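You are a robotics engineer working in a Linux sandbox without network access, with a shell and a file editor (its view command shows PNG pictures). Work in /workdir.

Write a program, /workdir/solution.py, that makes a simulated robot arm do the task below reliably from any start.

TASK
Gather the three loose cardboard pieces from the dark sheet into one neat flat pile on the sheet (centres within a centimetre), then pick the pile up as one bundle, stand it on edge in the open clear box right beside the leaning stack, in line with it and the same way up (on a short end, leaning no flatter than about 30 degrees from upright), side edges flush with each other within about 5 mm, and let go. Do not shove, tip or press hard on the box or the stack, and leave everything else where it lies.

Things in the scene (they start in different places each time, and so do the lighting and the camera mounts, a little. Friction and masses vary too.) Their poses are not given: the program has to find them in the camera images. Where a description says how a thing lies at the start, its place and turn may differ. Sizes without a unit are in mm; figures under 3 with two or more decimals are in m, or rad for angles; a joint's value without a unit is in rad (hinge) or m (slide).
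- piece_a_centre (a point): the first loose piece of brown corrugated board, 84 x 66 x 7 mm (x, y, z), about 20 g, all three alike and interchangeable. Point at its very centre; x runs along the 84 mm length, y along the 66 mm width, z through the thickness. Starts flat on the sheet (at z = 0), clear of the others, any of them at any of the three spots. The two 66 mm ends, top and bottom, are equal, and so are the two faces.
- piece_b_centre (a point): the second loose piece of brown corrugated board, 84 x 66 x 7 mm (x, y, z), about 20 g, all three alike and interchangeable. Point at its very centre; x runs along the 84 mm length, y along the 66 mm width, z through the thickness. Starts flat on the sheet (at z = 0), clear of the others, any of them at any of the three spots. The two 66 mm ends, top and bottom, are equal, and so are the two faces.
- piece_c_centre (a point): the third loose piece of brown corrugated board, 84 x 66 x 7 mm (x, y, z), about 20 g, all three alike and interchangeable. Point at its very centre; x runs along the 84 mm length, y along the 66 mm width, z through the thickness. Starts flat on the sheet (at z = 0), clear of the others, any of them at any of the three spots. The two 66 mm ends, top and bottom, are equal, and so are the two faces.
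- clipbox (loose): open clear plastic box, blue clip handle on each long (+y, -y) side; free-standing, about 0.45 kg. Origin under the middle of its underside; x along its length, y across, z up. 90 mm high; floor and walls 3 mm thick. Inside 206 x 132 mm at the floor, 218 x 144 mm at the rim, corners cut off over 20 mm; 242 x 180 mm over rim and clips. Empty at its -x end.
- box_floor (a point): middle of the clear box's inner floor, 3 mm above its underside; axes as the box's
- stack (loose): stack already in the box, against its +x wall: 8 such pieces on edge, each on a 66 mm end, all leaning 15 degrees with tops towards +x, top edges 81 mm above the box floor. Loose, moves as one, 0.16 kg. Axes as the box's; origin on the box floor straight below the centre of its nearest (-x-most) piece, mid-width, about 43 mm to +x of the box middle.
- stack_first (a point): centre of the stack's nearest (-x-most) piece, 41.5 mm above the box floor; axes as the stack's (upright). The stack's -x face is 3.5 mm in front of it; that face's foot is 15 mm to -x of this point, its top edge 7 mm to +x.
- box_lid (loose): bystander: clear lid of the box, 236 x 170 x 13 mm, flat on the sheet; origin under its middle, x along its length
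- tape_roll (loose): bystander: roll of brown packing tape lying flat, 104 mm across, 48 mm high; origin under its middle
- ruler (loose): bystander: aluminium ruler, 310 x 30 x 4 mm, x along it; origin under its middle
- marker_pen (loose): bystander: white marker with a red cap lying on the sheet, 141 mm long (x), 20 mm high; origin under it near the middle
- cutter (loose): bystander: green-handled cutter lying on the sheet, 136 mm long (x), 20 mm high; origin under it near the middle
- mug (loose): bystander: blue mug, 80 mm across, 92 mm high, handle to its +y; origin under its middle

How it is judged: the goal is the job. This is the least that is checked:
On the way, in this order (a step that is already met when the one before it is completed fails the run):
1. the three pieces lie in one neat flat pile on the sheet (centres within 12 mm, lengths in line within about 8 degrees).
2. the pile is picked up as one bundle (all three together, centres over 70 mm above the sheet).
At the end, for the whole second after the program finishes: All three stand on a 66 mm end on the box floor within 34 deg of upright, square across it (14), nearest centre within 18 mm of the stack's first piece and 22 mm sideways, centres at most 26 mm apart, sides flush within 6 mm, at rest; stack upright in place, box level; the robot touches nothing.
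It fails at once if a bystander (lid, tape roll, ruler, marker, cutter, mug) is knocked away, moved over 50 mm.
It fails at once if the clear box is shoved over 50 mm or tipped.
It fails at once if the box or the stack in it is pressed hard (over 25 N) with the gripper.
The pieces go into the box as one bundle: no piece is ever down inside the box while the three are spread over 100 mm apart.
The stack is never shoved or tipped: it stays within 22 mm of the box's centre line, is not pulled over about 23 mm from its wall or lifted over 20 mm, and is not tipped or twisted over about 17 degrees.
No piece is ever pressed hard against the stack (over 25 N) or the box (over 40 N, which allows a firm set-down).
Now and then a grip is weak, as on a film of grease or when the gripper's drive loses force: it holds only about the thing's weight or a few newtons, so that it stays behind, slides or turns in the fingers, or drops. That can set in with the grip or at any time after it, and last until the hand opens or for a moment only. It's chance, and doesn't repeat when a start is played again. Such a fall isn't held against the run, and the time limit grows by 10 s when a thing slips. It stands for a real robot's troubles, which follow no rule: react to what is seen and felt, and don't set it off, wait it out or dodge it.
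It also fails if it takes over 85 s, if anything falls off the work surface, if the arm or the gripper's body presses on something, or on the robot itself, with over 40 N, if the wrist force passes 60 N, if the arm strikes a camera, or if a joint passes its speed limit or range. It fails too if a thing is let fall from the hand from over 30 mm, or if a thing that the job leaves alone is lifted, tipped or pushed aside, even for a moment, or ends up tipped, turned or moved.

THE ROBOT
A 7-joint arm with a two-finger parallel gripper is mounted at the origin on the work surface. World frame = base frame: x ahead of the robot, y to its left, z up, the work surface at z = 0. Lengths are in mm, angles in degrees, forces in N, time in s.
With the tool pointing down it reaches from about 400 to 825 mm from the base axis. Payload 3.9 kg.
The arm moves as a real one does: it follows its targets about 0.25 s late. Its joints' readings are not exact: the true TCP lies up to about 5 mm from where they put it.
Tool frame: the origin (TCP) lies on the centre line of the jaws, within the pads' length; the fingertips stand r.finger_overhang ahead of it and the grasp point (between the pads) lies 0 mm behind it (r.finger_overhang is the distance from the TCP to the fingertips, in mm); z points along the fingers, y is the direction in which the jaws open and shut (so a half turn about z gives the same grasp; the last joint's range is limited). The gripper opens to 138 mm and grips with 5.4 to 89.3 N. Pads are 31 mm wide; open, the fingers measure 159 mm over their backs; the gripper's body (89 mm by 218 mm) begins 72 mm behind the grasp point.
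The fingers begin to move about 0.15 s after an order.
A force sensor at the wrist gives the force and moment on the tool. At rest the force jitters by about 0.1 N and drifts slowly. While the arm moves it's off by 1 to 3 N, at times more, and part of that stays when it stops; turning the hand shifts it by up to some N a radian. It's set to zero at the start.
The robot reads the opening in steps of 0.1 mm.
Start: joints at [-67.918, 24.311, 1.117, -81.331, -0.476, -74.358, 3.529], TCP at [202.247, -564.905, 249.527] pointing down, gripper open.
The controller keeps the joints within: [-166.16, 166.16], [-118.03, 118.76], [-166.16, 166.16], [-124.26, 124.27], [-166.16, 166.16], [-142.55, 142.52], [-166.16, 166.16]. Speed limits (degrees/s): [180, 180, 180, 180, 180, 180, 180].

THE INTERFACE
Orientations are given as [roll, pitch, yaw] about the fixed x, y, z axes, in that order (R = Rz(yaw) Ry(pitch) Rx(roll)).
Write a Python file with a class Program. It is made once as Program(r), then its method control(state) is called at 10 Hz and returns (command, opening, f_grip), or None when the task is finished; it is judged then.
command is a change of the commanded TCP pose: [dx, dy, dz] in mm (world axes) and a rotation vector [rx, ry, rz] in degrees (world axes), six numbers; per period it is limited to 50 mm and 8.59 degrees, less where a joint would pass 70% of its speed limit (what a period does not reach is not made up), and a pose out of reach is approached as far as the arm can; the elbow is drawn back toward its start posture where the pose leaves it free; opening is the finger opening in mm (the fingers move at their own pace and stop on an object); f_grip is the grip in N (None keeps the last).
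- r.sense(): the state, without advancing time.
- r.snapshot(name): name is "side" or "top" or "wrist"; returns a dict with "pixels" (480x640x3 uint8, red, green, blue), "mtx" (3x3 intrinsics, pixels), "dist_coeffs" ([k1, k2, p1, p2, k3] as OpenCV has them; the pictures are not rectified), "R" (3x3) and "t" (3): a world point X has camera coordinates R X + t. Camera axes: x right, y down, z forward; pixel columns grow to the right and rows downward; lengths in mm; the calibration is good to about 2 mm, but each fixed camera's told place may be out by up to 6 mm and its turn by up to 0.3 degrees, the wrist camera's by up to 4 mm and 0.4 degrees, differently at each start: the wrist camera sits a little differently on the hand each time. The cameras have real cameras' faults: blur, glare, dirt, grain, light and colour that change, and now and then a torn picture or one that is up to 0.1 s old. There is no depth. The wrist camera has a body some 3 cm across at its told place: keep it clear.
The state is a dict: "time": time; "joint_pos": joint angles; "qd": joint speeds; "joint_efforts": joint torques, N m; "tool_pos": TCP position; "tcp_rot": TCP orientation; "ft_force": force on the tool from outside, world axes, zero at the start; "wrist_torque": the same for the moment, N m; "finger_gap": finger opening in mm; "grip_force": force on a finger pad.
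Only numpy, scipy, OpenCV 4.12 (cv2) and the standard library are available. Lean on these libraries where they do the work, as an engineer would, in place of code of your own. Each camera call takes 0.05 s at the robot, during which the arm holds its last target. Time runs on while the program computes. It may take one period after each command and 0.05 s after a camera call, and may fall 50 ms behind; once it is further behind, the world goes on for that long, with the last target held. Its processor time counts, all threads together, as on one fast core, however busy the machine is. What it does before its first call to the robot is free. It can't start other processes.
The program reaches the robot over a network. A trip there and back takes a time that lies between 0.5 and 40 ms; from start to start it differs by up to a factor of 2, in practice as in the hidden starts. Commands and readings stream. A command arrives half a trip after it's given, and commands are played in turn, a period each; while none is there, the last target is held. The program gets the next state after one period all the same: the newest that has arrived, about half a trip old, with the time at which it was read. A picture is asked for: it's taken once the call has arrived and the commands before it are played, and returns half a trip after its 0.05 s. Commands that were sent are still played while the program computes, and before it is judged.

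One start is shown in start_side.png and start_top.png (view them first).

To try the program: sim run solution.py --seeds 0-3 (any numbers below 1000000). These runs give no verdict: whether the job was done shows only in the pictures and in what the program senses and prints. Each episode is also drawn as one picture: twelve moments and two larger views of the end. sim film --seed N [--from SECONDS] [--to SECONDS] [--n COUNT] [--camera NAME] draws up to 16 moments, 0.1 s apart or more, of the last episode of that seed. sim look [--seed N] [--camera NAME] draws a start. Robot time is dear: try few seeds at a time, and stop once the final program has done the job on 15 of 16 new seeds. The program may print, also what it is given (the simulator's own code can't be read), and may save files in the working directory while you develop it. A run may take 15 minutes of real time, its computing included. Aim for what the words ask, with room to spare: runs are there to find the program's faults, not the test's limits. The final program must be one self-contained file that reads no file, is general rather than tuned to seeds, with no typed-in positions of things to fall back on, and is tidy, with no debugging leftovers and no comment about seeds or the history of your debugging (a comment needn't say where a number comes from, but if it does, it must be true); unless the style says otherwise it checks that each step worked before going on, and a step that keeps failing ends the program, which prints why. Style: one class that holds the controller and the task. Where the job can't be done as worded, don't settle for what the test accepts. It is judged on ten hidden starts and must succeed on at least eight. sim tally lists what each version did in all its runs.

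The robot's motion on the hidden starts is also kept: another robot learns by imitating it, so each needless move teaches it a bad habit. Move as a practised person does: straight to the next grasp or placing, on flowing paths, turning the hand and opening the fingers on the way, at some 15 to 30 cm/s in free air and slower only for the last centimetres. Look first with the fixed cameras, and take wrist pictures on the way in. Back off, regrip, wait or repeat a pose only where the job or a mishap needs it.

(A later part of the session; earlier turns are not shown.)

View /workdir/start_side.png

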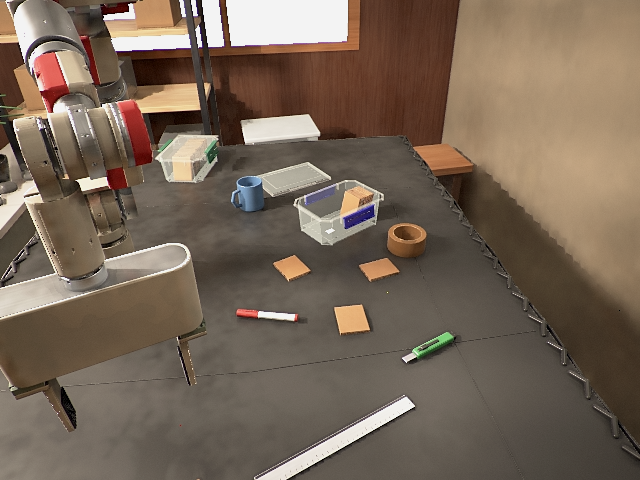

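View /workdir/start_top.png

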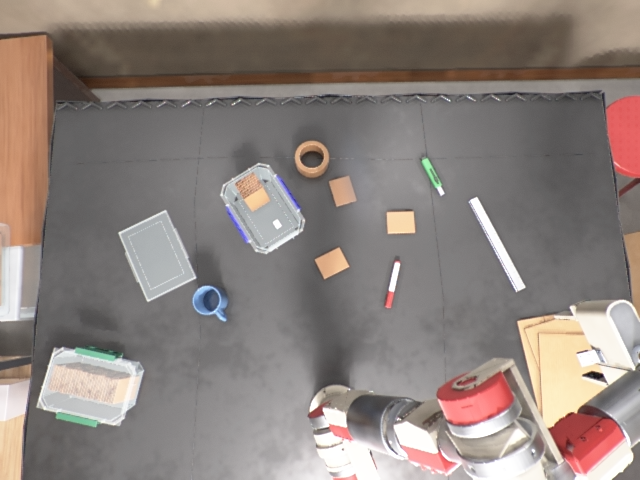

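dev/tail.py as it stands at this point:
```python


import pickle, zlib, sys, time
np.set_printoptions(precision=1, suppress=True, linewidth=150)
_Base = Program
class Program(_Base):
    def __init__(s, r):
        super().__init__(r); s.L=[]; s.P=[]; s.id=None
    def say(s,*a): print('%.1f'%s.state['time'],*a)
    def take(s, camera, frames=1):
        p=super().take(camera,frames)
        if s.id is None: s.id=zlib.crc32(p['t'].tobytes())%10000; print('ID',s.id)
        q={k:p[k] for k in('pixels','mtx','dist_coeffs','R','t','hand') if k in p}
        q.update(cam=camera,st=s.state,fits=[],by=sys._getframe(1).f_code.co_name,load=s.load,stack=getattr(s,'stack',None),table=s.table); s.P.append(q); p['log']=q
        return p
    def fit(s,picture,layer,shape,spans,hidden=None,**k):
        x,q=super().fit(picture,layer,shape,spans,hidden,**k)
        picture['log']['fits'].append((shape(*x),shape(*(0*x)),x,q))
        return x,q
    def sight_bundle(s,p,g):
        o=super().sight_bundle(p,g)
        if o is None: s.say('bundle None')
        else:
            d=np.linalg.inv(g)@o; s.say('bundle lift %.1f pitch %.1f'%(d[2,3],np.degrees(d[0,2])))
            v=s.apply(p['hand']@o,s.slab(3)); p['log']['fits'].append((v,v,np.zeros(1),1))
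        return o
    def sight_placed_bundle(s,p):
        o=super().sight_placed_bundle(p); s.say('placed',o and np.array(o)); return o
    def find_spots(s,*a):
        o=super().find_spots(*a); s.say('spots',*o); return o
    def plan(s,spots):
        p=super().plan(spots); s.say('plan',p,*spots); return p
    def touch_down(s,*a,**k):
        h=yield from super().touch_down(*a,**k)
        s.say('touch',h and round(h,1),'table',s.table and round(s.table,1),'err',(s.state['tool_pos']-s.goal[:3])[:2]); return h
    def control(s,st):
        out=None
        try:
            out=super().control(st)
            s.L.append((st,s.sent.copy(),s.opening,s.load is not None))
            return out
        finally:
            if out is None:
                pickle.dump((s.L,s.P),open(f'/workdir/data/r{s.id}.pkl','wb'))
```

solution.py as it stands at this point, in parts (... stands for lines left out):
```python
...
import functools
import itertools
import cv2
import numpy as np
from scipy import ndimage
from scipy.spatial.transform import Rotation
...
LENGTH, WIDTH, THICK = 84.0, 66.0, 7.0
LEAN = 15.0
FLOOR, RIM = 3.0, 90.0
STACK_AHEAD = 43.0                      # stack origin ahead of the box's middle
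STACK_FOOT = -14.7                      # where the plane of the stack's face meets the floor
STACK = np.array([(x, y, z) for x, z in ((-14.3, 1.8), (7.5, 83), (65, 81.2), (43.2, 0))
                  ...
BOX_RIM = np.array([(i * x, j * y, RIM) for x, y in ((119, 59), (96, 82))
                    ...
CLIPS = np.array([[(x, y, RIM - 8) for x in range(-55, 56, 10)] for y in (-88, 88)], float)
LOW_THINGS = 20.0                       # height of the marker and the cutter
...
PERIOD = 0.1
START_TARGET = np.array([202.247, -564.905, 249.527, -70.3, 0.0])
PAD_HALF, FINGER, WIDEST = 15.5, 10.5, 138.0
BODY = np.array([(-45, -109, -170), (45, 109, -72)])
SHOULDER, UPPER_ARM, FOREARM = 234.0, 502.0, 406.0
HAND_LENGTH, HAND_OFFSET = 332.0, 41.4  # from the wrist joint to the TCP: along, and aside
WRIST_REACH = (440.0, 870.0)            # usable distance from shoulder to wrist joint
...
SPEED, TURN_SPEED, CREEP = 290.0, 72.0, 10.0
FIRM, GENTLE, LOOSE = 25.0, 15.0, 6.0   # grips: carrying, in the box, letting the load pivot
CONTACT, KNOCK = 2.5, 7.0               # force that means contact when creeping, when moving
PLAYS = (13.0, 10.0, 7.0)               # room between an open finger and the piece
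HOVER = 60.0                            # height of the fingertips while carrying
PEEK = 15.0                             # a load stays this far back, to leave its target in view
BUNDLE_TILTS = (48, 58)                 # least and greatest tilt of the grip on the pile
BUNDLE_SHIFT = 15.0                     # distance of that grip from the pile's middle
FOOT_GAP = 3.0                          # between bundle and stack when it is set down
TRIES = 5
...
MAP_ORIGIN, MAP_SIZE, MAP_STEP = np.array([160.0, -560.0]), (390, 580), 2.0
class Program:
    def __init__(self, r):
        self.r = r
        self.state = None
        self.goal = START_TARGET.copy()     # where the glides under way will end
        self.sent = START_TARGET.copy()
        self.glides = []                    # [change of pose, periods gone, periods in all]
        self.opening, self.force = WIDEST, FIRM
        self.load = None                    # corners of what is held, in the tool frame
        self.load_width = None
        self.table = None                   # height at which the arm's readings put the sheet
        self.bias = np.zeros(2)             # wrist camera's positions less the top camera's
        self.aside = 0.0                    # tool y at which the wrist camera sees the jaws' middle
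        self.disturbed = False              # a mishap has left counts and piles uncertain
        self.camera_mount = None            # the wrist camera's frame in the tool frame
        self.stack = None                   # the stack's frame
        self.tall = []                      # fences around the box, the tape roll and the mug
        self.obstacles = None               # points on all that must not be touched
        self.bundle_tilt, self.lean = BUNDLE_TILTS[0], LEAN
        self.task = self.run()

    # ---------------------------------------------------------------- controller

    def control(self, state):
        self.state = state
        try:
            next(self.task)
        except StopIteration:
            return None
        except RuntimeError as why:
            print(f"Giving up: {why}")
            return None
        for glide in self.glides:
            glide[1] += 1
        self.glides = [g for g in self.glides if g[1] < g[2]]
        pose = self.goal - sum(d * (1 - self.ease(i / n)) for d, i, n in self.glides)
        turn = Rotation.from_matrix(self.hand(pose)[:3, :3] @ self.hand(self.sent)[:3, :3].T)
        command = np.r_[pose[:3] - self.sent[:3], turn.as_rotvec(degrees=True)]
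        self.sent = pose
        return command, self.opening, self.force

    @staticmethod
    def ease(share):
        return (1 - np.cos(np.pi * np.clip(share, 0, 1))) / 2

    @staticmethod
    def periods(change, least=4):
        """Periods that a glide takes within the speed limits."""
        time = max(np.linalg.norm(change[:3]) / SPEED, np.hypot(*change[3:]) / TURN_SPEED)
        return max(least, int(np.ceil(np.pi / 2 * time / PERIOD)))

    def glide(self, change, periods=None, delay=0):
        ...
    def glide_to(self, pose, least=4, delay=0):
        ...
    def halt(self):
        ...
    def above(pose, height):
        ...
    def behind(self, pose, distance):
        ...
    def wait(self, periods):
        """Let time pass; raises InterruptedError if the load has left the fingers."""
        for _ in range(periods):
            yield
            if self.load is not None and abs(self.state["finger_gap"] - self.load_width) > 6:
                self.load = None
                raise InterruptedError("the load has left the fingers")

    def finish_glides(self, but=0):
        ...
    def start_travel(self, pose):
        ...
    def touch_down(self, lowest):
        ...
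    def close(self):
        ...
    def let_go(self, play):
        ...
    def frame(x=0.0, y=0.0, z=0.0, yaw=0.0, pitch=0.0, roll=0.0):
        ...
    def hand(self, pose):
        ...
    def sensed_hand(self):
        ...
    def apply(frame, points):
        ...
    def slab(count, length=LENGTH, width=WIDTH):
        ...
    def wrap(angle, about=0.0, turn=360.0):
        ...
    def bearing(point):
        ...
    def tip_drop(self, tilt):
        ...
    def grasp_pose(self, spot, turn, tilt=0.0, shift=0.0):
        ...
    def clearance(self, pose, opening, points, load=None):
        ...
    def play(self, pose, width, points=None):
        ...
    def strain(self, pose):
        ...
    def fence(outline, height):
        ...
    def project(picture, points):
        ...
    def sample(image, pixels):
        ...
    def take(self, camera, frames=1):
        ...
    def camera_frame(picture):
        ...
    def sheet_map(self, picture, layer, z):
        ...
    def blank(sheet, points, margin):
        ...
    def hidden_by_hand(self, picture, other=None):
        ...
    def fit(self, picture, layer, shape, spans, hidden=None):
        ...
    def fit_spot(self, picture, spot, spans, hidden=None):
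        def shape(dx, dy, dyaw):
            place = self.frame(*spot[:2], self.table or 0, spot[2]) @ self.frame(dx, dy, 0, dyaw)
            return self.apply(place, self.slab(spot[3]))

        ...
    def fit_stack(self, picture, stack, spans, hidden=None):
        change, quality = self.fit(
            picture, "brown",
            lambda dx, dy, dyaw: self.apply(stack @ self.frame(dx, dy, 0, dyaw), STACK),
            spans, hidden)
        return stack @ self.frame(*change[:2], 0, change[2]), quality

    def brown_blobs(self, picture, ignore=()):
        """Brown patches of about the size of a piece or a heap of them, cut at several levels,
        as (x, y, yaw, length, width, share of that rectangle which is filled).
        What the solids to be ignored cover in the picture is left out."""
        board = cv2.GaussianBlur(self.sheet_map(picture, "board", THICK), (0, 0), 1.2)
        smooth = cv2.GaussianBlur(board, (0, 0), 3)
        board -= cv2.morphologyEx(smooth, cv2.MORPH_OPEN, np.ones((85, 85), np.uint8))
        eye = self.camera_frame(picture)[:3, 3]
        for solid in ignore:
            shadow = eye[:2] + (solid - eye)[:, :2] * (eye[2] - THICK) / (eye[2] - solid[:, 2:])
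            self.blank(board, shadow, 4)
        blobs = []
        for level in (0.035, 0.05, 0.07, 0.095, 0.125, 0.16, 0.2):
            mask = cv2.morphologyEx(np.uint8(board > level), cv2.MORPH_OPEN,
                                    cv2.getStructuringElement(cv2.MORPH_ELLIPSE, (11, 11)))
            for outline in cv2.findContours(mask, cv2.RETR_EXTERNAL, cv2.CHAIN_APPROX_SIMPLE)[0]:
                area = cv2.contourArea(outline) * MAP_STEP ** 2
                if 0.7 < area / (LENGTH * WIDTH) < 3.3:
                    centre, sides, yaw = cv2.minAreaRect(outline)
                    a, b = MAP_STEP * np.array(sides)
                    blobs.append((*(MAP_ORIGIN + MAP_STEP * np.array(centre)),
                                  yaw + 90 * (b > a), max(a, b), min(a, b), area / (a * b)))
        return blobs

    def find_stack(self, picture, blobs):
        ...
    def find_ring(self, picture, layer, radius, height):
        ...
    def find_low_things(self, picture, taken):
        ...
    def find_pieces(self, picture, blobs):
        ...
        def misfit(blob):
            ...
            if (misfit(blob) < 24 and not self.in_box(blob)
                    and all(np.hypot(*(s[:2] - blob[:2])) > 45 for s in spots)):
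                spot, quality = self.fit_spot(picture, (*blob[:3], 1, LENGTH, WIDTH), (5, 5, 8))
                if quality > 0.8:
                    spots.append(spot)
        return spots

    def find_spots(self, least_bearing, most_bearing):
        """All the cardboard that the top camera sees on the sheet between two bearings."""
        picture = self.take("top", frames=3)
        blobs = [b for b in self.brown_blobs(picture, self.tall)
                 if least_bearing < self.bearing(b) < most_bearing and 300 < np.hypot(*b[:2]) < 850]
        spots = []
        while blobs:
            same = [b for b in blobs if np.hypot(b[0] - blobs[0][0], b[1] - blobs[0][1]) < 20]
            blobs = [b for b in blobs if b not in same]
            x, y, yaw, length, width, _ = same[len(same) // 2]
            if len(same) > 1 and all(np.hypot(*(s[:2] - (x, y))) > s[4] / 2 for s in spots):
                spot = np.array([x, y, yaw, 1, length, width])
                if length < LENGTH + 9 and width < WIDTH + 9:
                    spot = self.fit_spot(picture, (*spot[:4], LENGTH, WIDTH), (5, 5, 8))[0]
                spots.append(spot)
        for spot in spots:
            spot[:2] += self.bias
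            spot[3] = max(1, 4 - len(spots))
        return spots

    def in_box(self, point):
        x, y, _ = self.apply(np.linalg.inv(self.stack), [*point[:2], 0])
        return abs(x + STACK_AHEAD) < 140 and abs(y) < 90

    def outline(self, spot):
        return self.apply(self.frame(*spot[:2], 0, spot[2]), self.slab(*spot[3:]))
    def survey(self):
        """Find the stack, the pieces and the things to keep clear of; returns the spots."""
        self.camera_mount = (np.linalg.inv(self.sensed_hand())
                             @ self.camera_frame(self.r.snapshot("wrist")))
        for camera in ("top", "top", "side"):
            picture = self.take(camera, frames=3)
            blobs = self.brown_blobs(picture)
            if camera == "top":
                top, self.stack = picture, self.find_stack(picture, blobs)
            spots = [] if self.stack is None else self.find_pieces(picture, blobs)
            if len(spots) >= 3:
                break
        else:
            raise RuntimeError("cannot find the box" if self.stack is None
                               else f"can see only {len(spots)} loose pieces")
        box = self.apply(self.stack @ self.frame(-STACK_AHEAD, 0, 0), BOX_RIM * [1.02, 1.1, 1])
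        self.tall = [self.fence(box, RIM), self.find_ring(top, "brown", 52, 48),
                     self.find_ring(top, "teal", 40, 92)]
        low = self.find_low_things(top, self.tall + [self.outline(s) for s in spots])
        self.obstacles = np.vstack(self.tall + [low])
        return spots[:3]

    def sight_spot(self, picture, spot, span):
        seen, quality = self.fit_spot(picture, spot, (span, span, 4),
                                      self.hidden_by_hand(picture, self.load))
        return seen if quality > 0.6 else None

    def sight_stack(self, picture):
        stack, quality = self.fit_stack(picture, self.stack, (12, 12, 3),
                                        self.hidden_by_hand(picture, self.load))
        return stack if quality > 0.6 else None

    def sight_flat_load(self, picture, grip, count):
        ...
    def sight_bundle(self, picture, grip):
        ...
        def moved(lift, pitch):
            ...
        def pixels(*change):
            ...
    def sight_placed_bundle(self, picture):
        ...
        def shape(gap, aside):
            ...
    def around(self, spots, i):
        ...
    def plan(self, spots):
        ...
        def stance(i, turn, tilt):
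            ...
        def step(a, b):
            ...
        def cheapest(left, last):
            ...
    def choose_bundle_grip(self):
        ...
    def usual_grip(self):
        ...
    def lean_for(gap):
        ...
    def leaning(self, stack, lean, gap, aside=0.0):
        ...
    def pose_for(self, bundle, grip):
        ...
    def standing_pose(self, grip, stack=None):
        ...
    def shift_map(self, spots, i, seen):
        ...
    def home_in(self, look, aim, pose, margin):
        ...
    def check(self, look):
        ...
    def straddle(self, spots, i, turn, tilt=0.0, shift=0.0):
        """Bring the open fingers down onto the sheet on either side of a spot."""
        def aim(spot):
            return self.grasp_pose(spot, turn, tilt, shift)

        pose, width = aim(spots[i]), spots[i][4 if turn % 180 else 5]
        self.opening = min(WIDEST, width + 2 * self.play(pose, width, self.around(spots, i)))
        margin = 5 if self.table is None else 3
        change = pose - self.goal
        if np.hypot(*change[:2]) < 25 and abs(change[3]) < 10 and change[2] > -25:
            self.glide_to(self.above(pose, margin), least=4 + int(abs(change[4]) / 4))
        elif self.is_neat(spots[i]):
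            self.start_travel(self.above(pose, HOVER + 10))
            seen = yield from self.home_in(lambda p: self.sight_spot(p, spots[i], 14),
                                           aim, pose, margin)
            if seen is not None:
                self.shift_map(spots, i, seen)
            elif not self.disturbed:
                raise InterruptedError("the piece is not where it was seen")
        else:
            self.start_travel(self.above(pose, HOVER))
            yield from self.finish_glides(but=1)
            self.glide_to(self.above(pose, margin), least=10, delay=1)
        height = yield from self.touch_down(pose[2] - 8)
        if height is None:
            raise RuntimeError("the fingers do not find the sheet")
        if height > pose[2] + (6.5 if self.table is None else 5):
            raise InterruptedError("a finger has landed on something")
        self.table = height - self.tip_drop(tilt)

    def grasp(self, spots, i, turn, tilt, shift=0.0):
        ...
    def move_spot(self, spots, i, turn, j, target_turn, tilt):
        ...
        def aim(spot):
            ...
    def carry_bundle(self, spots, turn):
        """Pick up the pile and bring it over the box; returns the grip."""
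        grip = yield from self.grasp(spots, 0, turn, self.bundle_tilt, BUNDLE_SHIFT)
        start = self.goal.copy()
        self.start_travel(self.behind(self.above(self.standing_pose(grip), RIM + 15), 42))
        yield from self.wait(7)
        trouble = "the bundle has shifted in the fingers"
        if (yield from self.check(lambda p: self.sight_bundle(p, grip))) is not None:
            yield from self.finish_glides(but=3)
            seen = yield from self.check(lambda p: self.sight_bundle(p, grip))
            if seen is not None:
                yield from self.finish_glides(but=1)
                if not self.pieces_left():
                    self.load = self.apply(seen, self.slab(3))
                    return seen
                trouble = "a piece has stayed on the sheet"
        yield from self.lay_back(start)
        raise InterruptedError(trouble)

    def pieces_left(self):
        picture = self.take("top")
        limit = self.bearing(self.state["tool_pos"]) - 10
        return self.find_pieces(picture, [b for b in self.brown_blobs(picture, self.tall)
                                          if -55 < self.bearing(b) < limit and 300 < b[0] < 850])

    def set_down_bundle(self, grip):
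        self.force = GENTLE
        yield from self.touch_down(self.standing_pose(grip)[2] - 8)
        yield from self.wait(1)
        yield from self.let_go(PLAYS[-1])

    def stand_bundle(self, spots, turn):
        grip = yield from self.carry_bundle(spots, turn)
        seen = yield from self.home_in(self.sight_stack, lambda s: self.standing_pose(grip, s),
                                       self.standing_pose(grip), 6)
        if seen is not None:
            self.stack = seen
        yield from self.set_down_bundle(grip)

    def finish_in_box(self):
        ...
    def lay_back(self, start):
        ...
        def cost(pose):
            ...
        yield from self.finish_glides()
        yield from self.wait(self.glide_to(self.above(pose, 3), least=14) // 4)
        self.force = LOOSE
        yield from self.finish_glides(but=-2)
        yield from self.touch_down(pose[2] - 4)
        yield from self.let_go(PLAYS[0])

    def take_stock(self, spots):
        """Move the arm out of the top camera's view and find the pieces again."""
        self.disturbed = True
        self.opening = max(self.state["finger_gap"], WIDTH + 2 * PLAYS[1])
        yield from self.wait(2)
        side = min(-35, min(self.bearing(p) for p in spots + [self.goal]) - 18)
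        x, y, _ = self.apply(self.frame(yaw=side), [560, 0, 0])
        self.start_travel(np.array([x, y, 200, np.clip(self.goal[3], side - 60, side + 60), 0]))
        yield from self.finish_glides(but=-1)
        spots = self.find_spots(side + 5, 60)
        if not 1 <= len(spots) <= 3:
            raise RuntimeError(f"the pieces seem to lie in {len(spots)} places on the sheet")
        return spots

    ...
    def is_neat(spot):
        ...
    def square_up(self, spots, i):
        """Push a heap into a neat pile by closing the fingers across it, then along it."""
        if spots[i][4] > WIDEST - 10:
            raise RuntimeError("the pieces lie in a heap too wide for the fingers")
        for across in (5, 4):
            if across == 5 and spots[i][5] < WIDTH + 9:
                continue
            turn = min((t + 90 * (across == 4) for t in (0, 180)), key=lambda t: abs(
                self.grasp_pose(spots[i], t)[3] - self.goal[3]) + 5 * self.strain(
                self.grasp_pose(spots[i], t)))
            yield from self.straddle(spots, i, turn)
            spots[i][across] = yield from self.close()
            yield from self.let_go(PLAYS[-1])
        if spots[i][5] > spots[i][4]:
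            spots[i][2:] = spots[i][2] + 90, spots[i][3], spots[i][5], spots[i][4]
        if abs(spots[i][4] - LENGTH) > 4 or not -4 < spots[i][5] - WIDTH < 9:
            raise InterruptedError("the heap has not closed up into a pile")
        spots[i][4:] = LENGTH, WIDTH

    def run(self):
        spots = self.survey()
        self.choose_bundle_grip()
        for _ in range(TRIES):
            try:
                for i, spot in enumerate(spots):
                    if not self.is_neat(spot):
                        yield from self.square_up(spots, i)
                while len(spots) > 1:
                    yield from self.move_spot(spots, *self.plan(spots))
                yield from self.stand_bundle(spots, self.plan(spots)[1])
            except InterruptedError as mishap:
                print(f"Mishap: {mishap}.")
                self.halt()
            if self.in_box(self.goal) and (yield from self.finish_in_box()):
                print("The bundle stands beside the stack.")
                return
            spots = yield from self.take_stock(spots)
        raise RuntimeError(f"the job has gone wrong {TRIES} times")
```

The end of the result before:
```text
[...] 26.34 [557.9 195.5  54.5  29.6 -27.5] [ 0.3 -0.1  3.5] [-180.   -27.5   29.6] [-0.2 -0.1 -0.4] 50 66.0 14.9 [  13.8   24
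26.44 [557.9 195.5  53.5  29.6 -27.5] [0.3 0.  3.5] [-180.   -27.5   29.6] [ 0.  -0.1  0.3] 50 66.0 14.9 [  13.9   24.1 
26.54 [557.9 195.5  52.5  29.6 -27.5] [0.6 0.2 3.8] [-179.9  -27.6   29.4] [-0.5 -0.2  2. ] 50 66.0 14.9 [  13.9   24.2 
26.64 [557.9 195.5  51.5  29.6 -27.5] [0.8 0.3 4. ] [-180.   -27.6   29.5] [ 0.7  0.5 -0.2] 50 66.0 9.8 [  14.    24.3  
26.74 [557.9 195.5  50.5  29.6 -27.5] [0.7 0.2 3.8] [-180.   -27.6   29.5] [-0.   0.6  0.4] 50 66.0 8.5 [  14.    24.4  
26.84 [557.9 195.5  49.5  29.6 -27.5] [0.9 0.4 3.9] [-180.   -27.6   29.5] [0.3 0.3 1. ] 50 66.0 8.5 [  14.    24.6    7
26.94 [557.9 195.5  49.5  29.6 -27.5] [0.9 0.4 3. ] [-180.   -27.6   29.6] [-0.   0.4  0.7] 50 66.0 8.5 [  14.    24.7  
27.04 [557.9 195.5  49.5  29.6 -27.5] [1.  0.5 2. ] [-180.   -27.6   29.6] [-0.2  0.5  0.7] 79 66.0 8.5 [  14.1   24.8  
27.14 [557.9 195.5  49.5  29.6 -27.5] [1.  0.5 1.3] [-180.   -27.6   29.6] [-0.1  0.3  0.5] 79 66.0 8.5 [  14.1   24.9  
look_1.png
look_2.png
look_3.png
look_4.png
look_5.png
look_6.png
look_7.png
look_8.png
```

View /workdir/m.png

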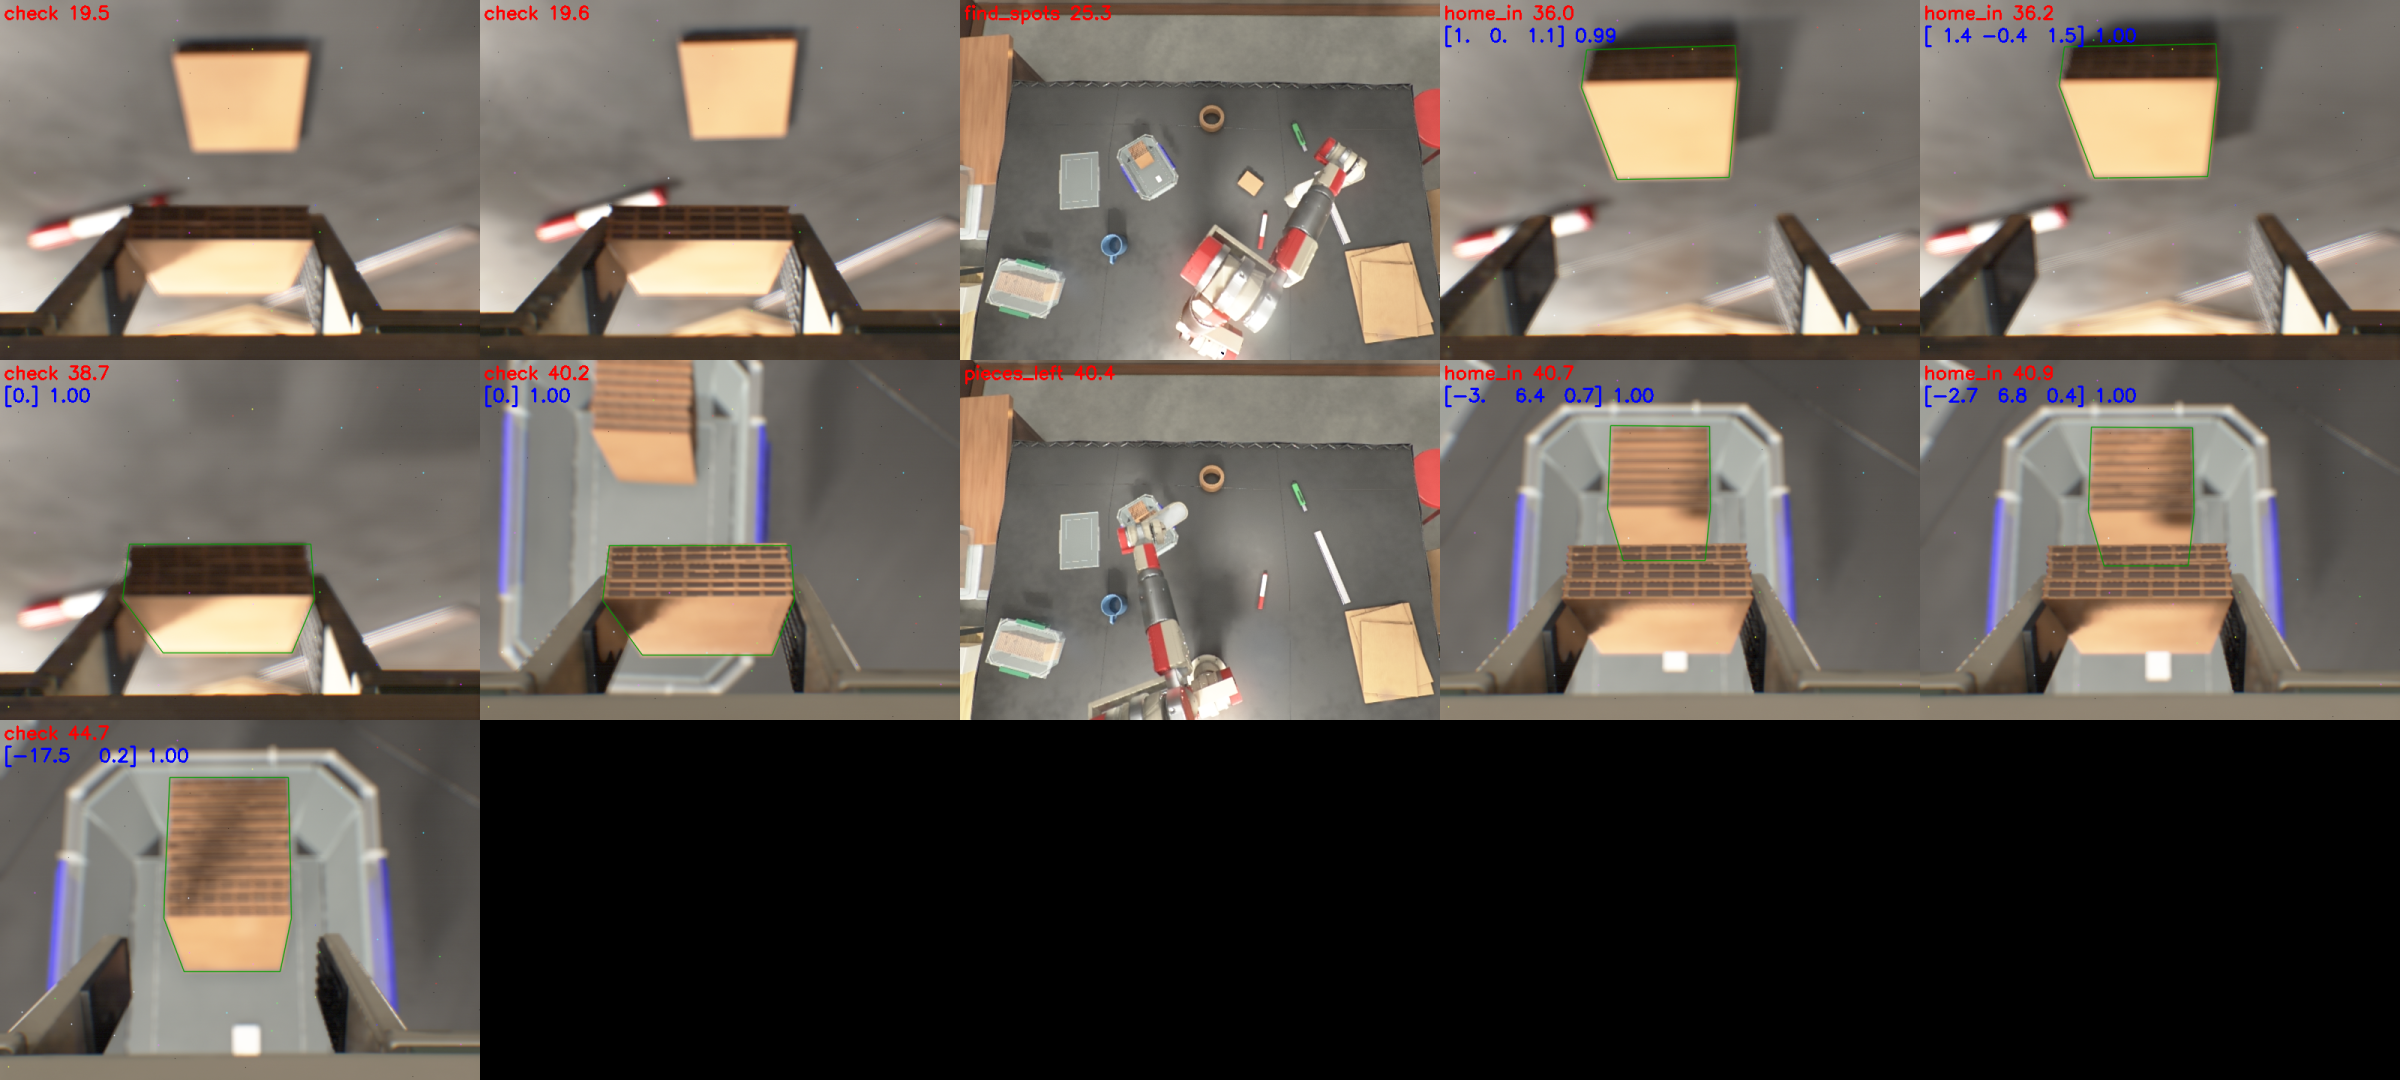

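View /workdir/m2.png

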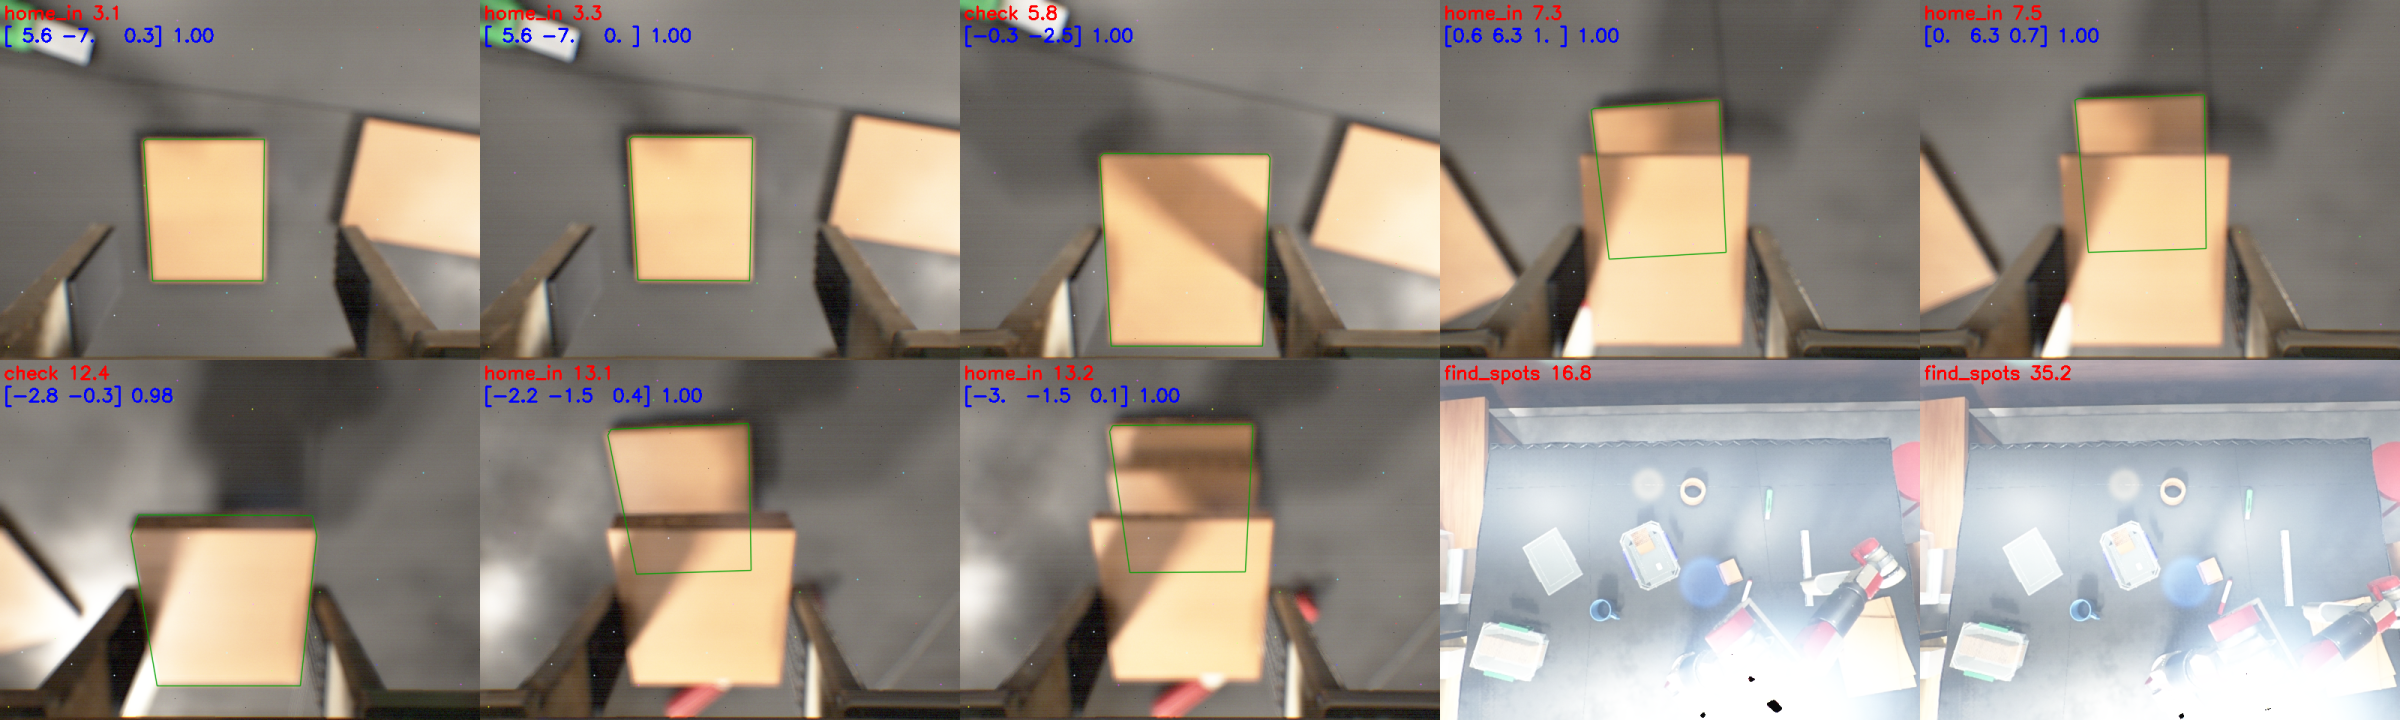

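```bash
cd /workdir; python3 - <<'E'
s=open('solution.py').read()
def rep(a,b):
    global s
    assert s.count(a)>=1,a
    s=s.replace(a,b)
def between(a,b,new):
    global s
    i=s.index(a);j=s.index(b,i) if b else len(s);s=s[:i]+new+s[j:]
between("    def brown_blobs","        blobs = []\n",'''    def board_map(self, picture):
        """Map of how much more each place looks like cardboard than its surroundings."""
        board = cv2.GaussianBlur(self.sheet_map(picture, "board", THICK), (0, 0), 1.2)
        smooth = cv2.GaussianBlur(board, (0, 0), 3)
        return board - cv2.morphologyEx(smooth, cv2.MORPH_OPEN, np.ones((85, 85), np.uint8))

    @staticmethod
    def blobs(board):
        """Patches of a board map of about the size of a piece or a heap, cut at several levels,
        as (x, y, yaw, length, width, share of that rectangle which is filled)."""
''')
between("    def find_spots","    def in_box",'''    def arm_solids(self):
        """Convex solids that enclose the arm and the hand with its load."""
        swing, lift = self.state["joint_pos"][:2]
        elbow = self.apply(self.frame(0, 0, SHOULDER, swing, lift), [0, 0, UPPER_ARM])
        hand = self.sensed_hand()
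        wrist = self.apply(hand, [0, 0, -HAND_LENGTH])
        ring = np.array([self.frame(yaw=yaw)[:3, 0] for yaw in range(0, 360, 45)])
        ends = [[0, 0, SHOULDER] + 130 * ring, elbow + 115 * ring, wrist + 90 * ring,
                self.apply(hand, list(itertools.product((-60, 100), (-115, 115), (-180, -60)))),
                self.apply(hand, list(itertools.product((-55, 55), (-70, 70), (60,))))]
        return [np.vstack(pair) for pair in zip(ends, ends[1:])]

    def find_spots(self, frames):
        """The cardboard that the top camera now sees on the sheet."""
        picture = self.take("top", frames)
        board = self.board_map(picture) - self.bare_sheet
        eye = self.camera_frame(picture)[:3, 3]
        for solid in self.tall + self.arm_solids():
            shadow = eye[:2] + (solid - eye)[:, :2] * (eye[2] - THICK) / (eye[2] - solid[:, 2:])
            self.blank(board, shadow, 4)
        blobs = [b for b in self.blobs(board) if b[4] > 50 and 250 < np.hypot(*b[:2]) < 850]
        spots = []
        while blobs:
            same = [b for b in blobs if np.hypot(b[0] - blobs[0][0], b[1] - blobs[0][1]) < 20]
            blobs = [b for b in blobs if b not in same]
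            x, y, yaw, length, width, _ = same[len(same) // 2]
            if len(same) > 1 and all(np.hypot(*(s[:2] - (x, y))) > s[4] / 2 for s in spots):
                spots.append(np.array([x, y, yaw, 1, length, width]))
        for i, spot in enumerate(spots):
            spot[3] = max(1, 4 - len(spots))
            if spot[4] < LENGTH + 18 and spot[5] < WIDTH + 14:
                spots[i] = self.fit_spot(picture, (*spot[:4], LENGTH, WIDTH), (5, 5, 8))[0]
            spots[i][:2] += self.bias
        return spots

''')
rep('''            blobs = self.brown_blobs(picture)
            if camera == "top":
                top, self.stack = picture, self.find_stack(picture, blobs)
''','''            board = self.board_map(picture)
            blobs = self.blobs(board)
            if camera == "top":
                top, self.bare_sheet = picture, board
                self.stack = self.find_stack(picture, blobs)
''')
rep('''        self.obstacles = np.vstack(self.tall + [low])
''','''        self.obstacles = np.vstack(self.tall + [low])
        for spot in spots:
            self.blank(self.bare_sheet, self.outline(spot), 8)
''')
rep("        self.tall = []  ","        self.bare_sheet = None              # board map of the start without the pieces\n        self.tall = []  ")
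rep("self.apply(place, self.slab(spot[3]))","self.apply(place, self.slab(*spot[3:]))")
rep('''    def sight_stack(''','''    def sight_heap(self, picture, spot):
        """The spot with its length and width measured too, or None."""
        hidden = self.hidden_by_hand(picture)
        spot = self.fit_spot(picture, spot, (16, 16, 12), hidden)[0]
        place = self.frame(*spot[:2], self.table, spot[2])
        (dx, dy, *growth), quality = self.fit(
            picture, "board",
            lambda dx, dy, dl, dw: self.apply(
                place @ self.frame(dx, dy), self.slab(spot[3], spot[4] + dl, spot[5] + dw)),
            (10, 10, 20, 20), hidden)
        size = spot[4:] + growth
        if size[0] < LENGTH + 8 and size[1] < WIDTH + 9:
            size = LENGTH, WIDTH
        return np.r_[self.apply(place, [dx, dy, 0])[:2], spot[2:4], size] if quality > 0.75 else None

    def sight_stack(''')
rep("        elif self.is_neat(spots[i]):","        elif self.is_neat(spots[i]) and not shift:")
rep('''            self.start_travel(self.above(pose, HOVER))
            yield from self.finish_glides(but=1)
            self.glide_to(self.above(pose, margin), least=10, delay=1)
''','''            self.start_travel(self.above(pose, 40))
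            yield from self.finish_glides(but=2)
            self.glide_to(self.above(pose, margin), least=9)
''')
rep("RIM + 15), 42))","RIM + 15), 18))")
between("        trouble = \"the bundle has shifted","    def stand_bundle",'''        trouble = "the bundle has shifted in the fingers"
        if (yield from self.check(lambda p: self.sight_bundle(p, grip))) is not None:
            yield from self.finish_glides(but=4)
            seen = yield from self.check(lambda p: self.sight_bundle(p, grip))
            if seen is not None:
                yield from self.finish_glides(but=1)
                if not (yield from self.check(lambda _: self.find_spots(1) or None, None)):
                    self.load = self.apply(seen, self.slab(3))
                    return seen
                trouble = "a piece has stayed on the sheet"
        yield from self.lay_back(start)
        raise InterruptedError(trouble)

    def set_down_bundle(self, grip):
        """Finish lowering the bundle, giving way to anything it meets early, and let go."""
        self.force = GENTLE
        floor = self.standing_pose(grip)[2]
        for _ in range(3):
            height = yield from self.touch_down(floor - 8)
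            if height is None or height < floor + 25:
                break
            self.glide([0, 0, 4, 0, 0])
            yield from self.wait(self.glide_to(self.behind(self.goal, 9)) + 2)
            self.glide([0, 0, floor + 6 - self.goal[2], 0, 0], 15)
        yield from self.wait(1)
        yield from self.let_go(PLAYS[-1])

''')
rep("if not (yield from self.check(lambda _: self.find_spots(1) or None, None)):","if not (self.find_spots(frames=1) and self.find_spots(frames=3)):")
between("    def take_stock","    @staticmethod\n    def is_neat",'''    def easiest_turn(self, spots, i, turns):
        def cost(turn):
            pose = self.grasp_pose(spots[i], turn)
            room = self.clearance(pose, spots[i][4 if turn % 180 else 5] + 2 * PLAYS[-1],
                                  self.around(spots, i))
            return abs(pose[3] - self.goal[3]) + 20 * max(0, 10 - room) + 10 * self.strain(pose)

        return min(turns, key=cost)

    def inspect(self, spots, i):
        """Look at a spot from above with the wrist camera; returns whether it was made out."""
        self.opening = WIDEST
        pose = self.grasp_pose(spots[i], self.easiest_turn(spots, i, (0, 90, 180, 270)))
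        self.start_travel(self.above(pose, HOVER + 30))
        yield from self.finish_glides(but=-3)
        seen = yield from self.check(lambda p: self.sight_heap(p, spots[i]))
        if seen is not None:
            spots[i] = seen
        return seen is not None

    def take_stock(self, spots):
        """Find the pieces again: under the hand if the load has only stayed behind, or else
        with the top camera, from which the arm has to move aside."""
        self.opening = max(self.state["finger_gap"], WIDTH + 2 * PLAYS[1])
        if self.lost_at is not None:
            distances = [np.hypot(*(spot[:2] - self.lost_at[:2])) for spot in spots]
            near, self.lost_at = min(distances) < 45 and self.lost_at[2] < 75, None
            if near and (yield from self.inspect(spots, np.argmin(distances))):
                return spots
        side = min(-35, min(self.bearing(p) for p in spots + [self.goal]) - 18)
        x, y, _ = self.apply(self.frame(yaw=side), [560, 0, 0])
        self.start_travel(np.array([x, y, 200, np.clip(self.goal[3], side - 60, side + 60), 0]))
        yield from self.finish_glides(but=-1)
        spots = self.find_spots(frames=3)
        if not 1 <= len(spots) <= 3:
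            raise RuntimeError(f"the pieces seem to lie in {len(spots)} places on the sheet")
        self.disturbed = len(spots) < 3
        return spots

''')
between("            turn = min((t + 90","            yield from self.let_go(PLAYS[-1])\n        if spots",'''            turn = self.easiest_turn(spots, i, (90, 270) if across == 4 else (0, 180))
            yield from self.straddle(spots, i, turn)
            spots[i][across] = yield from self.close()
''')
rep("                self.load = None\n                raise","                self.load, self.lost_at = None, self.state[\"tool_pos\"]\n                raise")
rep("        self.load_width = None\n","        self.load_width = None\n        self.lost_at = None                 # where the hand was when it lost its load\n")
rep('''                yield from self.stand_bundle(spots, self''','''                if self.disturbed:
                    yield from self.inspect(spots, 0)
                    if not self.is_neat(spots[0]):
                        yield from self.square_up(spots, 0)
                yield from self.stand_bundle(spots, self''')
rep('''        if spots[i][5] > spots[i][4]:''','''        self.disturbed = self.disturbed and len(spots) > 1
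        if spots[i][5] > spots[i][4]:''')
open('solution.py','w').write(s)
t=open('dev/tail.py').read()
t=t.replace("def find_spots(s,*a):\n        o=super().find_spots(*a)","def sight_heap(s,*a):\n        o=super().sight_heap(*a); s.say('heap',o); return o\n    def find_spots(s,**a):\n        o=super().find_spots(**a)")
t=t.replace("            s.L.append(",'''            if FAULT and out is not None: out=s.fault(out)
            s.L.append(''')
t=t.replace("    def control(",'''    def fault(s,out):
        if not hasattr(s,'n'): s.n=0; s.was=False; s.k=0; s.F=FAULT[s.id%len(FAULT)] if isinstance(FAULT,list) else FAULT[s.id]
        held=s.load is not None
        if held and not s.was: s.n+=1; s.k=0
        s.was=held; s.k+=1
        n,k0,dur,extra=s.F
        if held and s.n==n and k0<=s.k<k0+dur:
            if s.k==k0: s.say('FAULT',s.F,st_pos(s))
            return out[0],s.load_width+extra,out[2]
        return out
    def control(''')
t+="def st_pos(s): return s.state['tool_pos']\nFAULT=None\n"
open('dev/tail.py','w').write(t)
E
cat > dev/run.sh <<'E'
cd /workdir; cat solution.py dev/tail.py > dev/logged.py; [ -n "$2" ] && echo "FAULT=$2" >> dev/logged.py; sim run dev/logged.py --seeds $1 | sed 's/ *84\. *66\. *\]/]/g; s/(forces smoothed.*limit)//'
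E
bash dev/run.sh 0,3,7,8 "{1861:(3,8,3,4),9488:(3,12,3,4),5617:(3,3,12,0.25),3169:(2,9,3,4)}"
```

```text
seed 0: ran (22.16 s, 0.12 s of it while the program computed)
  peaks : {'wrist_N': 9.63, 'joint_speed': 0.19}
  printed:
    ID 1861
    0.0 plan (0, 180, 2, 180, 0) [ 465.7 -244.   155.6    1.] [459.2 -66.2 139.9   1.] [ 626.1 -113.8  152.6    1.]
    4.5 touch 11.6 table None err [-0.1  0.1]
    8.2 touch 18.7 table 0.6 err [ 0.5 -0.4]
    8.6 plan (1, 180, 0, 180, 0) [452.9 -63.9 139.9   1.] [ 619.9 -111.6  153.7    2.]
    9.6 touch 11.7 table 0.6 err [ 1.4 -0.1]
    Mishap: the load has left the fingers.
    11.7 heap [ 617.1 -115.1  153.7    2.]
    11.7 plan (1, 180, 0, 180, 0) [452.9 -63.9 139.9   1.] [ 617.1 -115.1  153.7    2.]
    14.0 touch 11.7 table 0.7 err [ 0.1 -0. ]
    15.3 FAULT (3, 8, 3, 4) [ 583.  -102.    71.4]
    Mishap: the load has left the fingers.
    17.1 heap [453.  -62.1 140.6   1.]
    17.1 plan (1, 180, 0, 180, 0) [453.  -62.1 140.6   1.] [ 617.2 -114.8  153.7    2.]
    Mishap: the piece is not where it was seen.
    20.7 spots [494.1 -80.4 156.3   3.  188.8  87.5]
    Giving up: the pieces lie in a heap too wide for the fingers
seed 3: ran (23.63 s, 0.09 s of it while the program computed)
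  peaks : {'wrist_N': 15.09, 'joint_speed': 0.34}
  printed:
    ID 9488
    0.0 plan (0, 180, 2, 180, 0) [ 423.5 -239.8   88.     1.] [481.6 -69.4 181.3   1.] [ 622.2 -101.8  103.5    1.]
    4.4 touch 11.5 table None err [ 0.2 -0.1]
    8.4 touch 18.6 table 0.5 err [ 0.  -1.1]
    8.8 plan (1, 180, 0, 180, 0) [481.3 -60.9 181.3   1.] [621.9 -93.3 103.5   2.]
    9.7 touch 11.6 table 0.5 err [ 0.5 -0.1]
    14.1 touch 18.5 table 0.6 err [0.2 0. ]
    14.5 plan (0, 180) [481.7 -62.7 181.2   3.]
    16.7 touch 18.4 table 0.6 err [0.5 0.6]
    17.9 bundle lift 2.4 pitch 0.5
    18.4 FAULT (3, 12, 3, 4) [507.3  14.8 185.1]
    Mishap: the load has left the fingers.
    22.2 spots [492.5 116.  141.6   3.  173.  113.3]
    Giving up: the pieces lie in a heap too wide for the fingers
seed 7: ran (40.22 s, 0.1 s of it while the program computed)
  peaks : {'wrist_N': 15.09, 'joint_speed': 0.38}
  printed:
    ID 5617
    0.0 plan (1, 180, 2, 180, 0) [453.4 -36.3 162.6   1.] [ 441.6 -248.1  163.6    1.] [ 632.4 -148.2  172.3    1.]
    4.3 touch 11.5 table None err [-0.3  0.1]
    8.0 touch 18.7 table 0.5 err [ 0.2 -0. ]
    8.4 plan (1, 180, 0, 180, 0) [453.5 -32.  162.6   1.] [ 632.5 -144.   172.6    2.]
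    9.4 touch 11.7 table 0.5 err [ 0.8 -0.1]
    13.4 touch 18.4 table 0.7 err [-0.4  1.2]
    13.8 plan (0, 180) [455.2 -32.4 163.2   3.]
    16.4 touch 18.4 table 0.7 err [-0.1  2.1]
    17.1 FAULT (3, 3, 12, 0.25) [469.  -38.4  18.2]
    17.6 bundle None
    17.8 bundle None
    Mishap: the load has left the fingers.
    20.7 spots [498.3  60.8 123.5   2.] [462.1 -38.3 162.8   2.]
    20.7 plan (0, 180, 1, 180, 20) [498.3  60.8 123.5   2.] [462.1 -38.3 162.8   2.]
    24.6 touch 15.4 table -0.5 err [0.2 0.2]
    28.5 touch 29.4 table -0.2 err [0.1 0. ]
    30.1 heap [461.4 -38.  165.    3.]
    30.1 plan (0, 180) [461.4 -38.  165.    3.]
    32.5 touch 18.3 table -0.2 err [0.3 0.4]
    33.8 bundle lift 0.8 pitch 1.0
    34.9 bundle lift 1.0 pitch 2.0
    35.3 spots
    37.7 touch 61.8 table -0.6 err [0.9 0.8]
    38.9 placed [3.2 0.1]
    The bundle stands beside the stack.
seed 8: ran (17.57 s, 0.11 s of it while the program computed)
  peaks : {'wrist_N': 35.4, 'joint_speed': 0.4}
  printed:
    ID 3169
    0.0 plan (0, 180, 1, 180, 0) [ 481.3 -255.2  160.6    1.] [ 596.2 -155.6  122.5    1.] [455.6 -78.2  74.1   1.]
    4.7 touch 11.5 table None err [-0.2  0.1]
    8.1 touch 18.6 table 0.5 err [ 0.3 -0.1]
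    8.4 plan (0, 180, 1, 180, 0) [ 596.4 -147.2  122.5    2.] [455.9 -69.8  74.1   1.]
    9.4 touch 11.6 table 0.5 err [ 0.2 -0. ]
    10.8 FAULT (2, 9, 3, 4) [ 561.3 -122.5   72. ]
    Mishap: the load has left the fingers.
    12.6 heap [457.2 -70.6  74.4   1.]
    12.6 plan (1, 180, 0, 180, 0) [ 596.4 -147.2  122.5    2.] [457.2 -70.6  74.4   1.]
    14.4 touch 30.1 table 0.6 err [ 2.1 -0.6]
    Mishap: a finger has landed on something.
    16.1 spots [493.9 -89.5 180.    3.  148.  108. ]
    Giving up: the pieces lie in a heap too wide for the fingers
seed 0 drawn, picture: /workdir/pics/film_54_0.png
seed 3 drawn, picture: /workdir/pics/film_54_3.png
seed 7 drawn, picture: /workdir/pics/film_54_7.png
seed 8 drawn, picture: /workdir/pics/film_54_8.png
4 run
```

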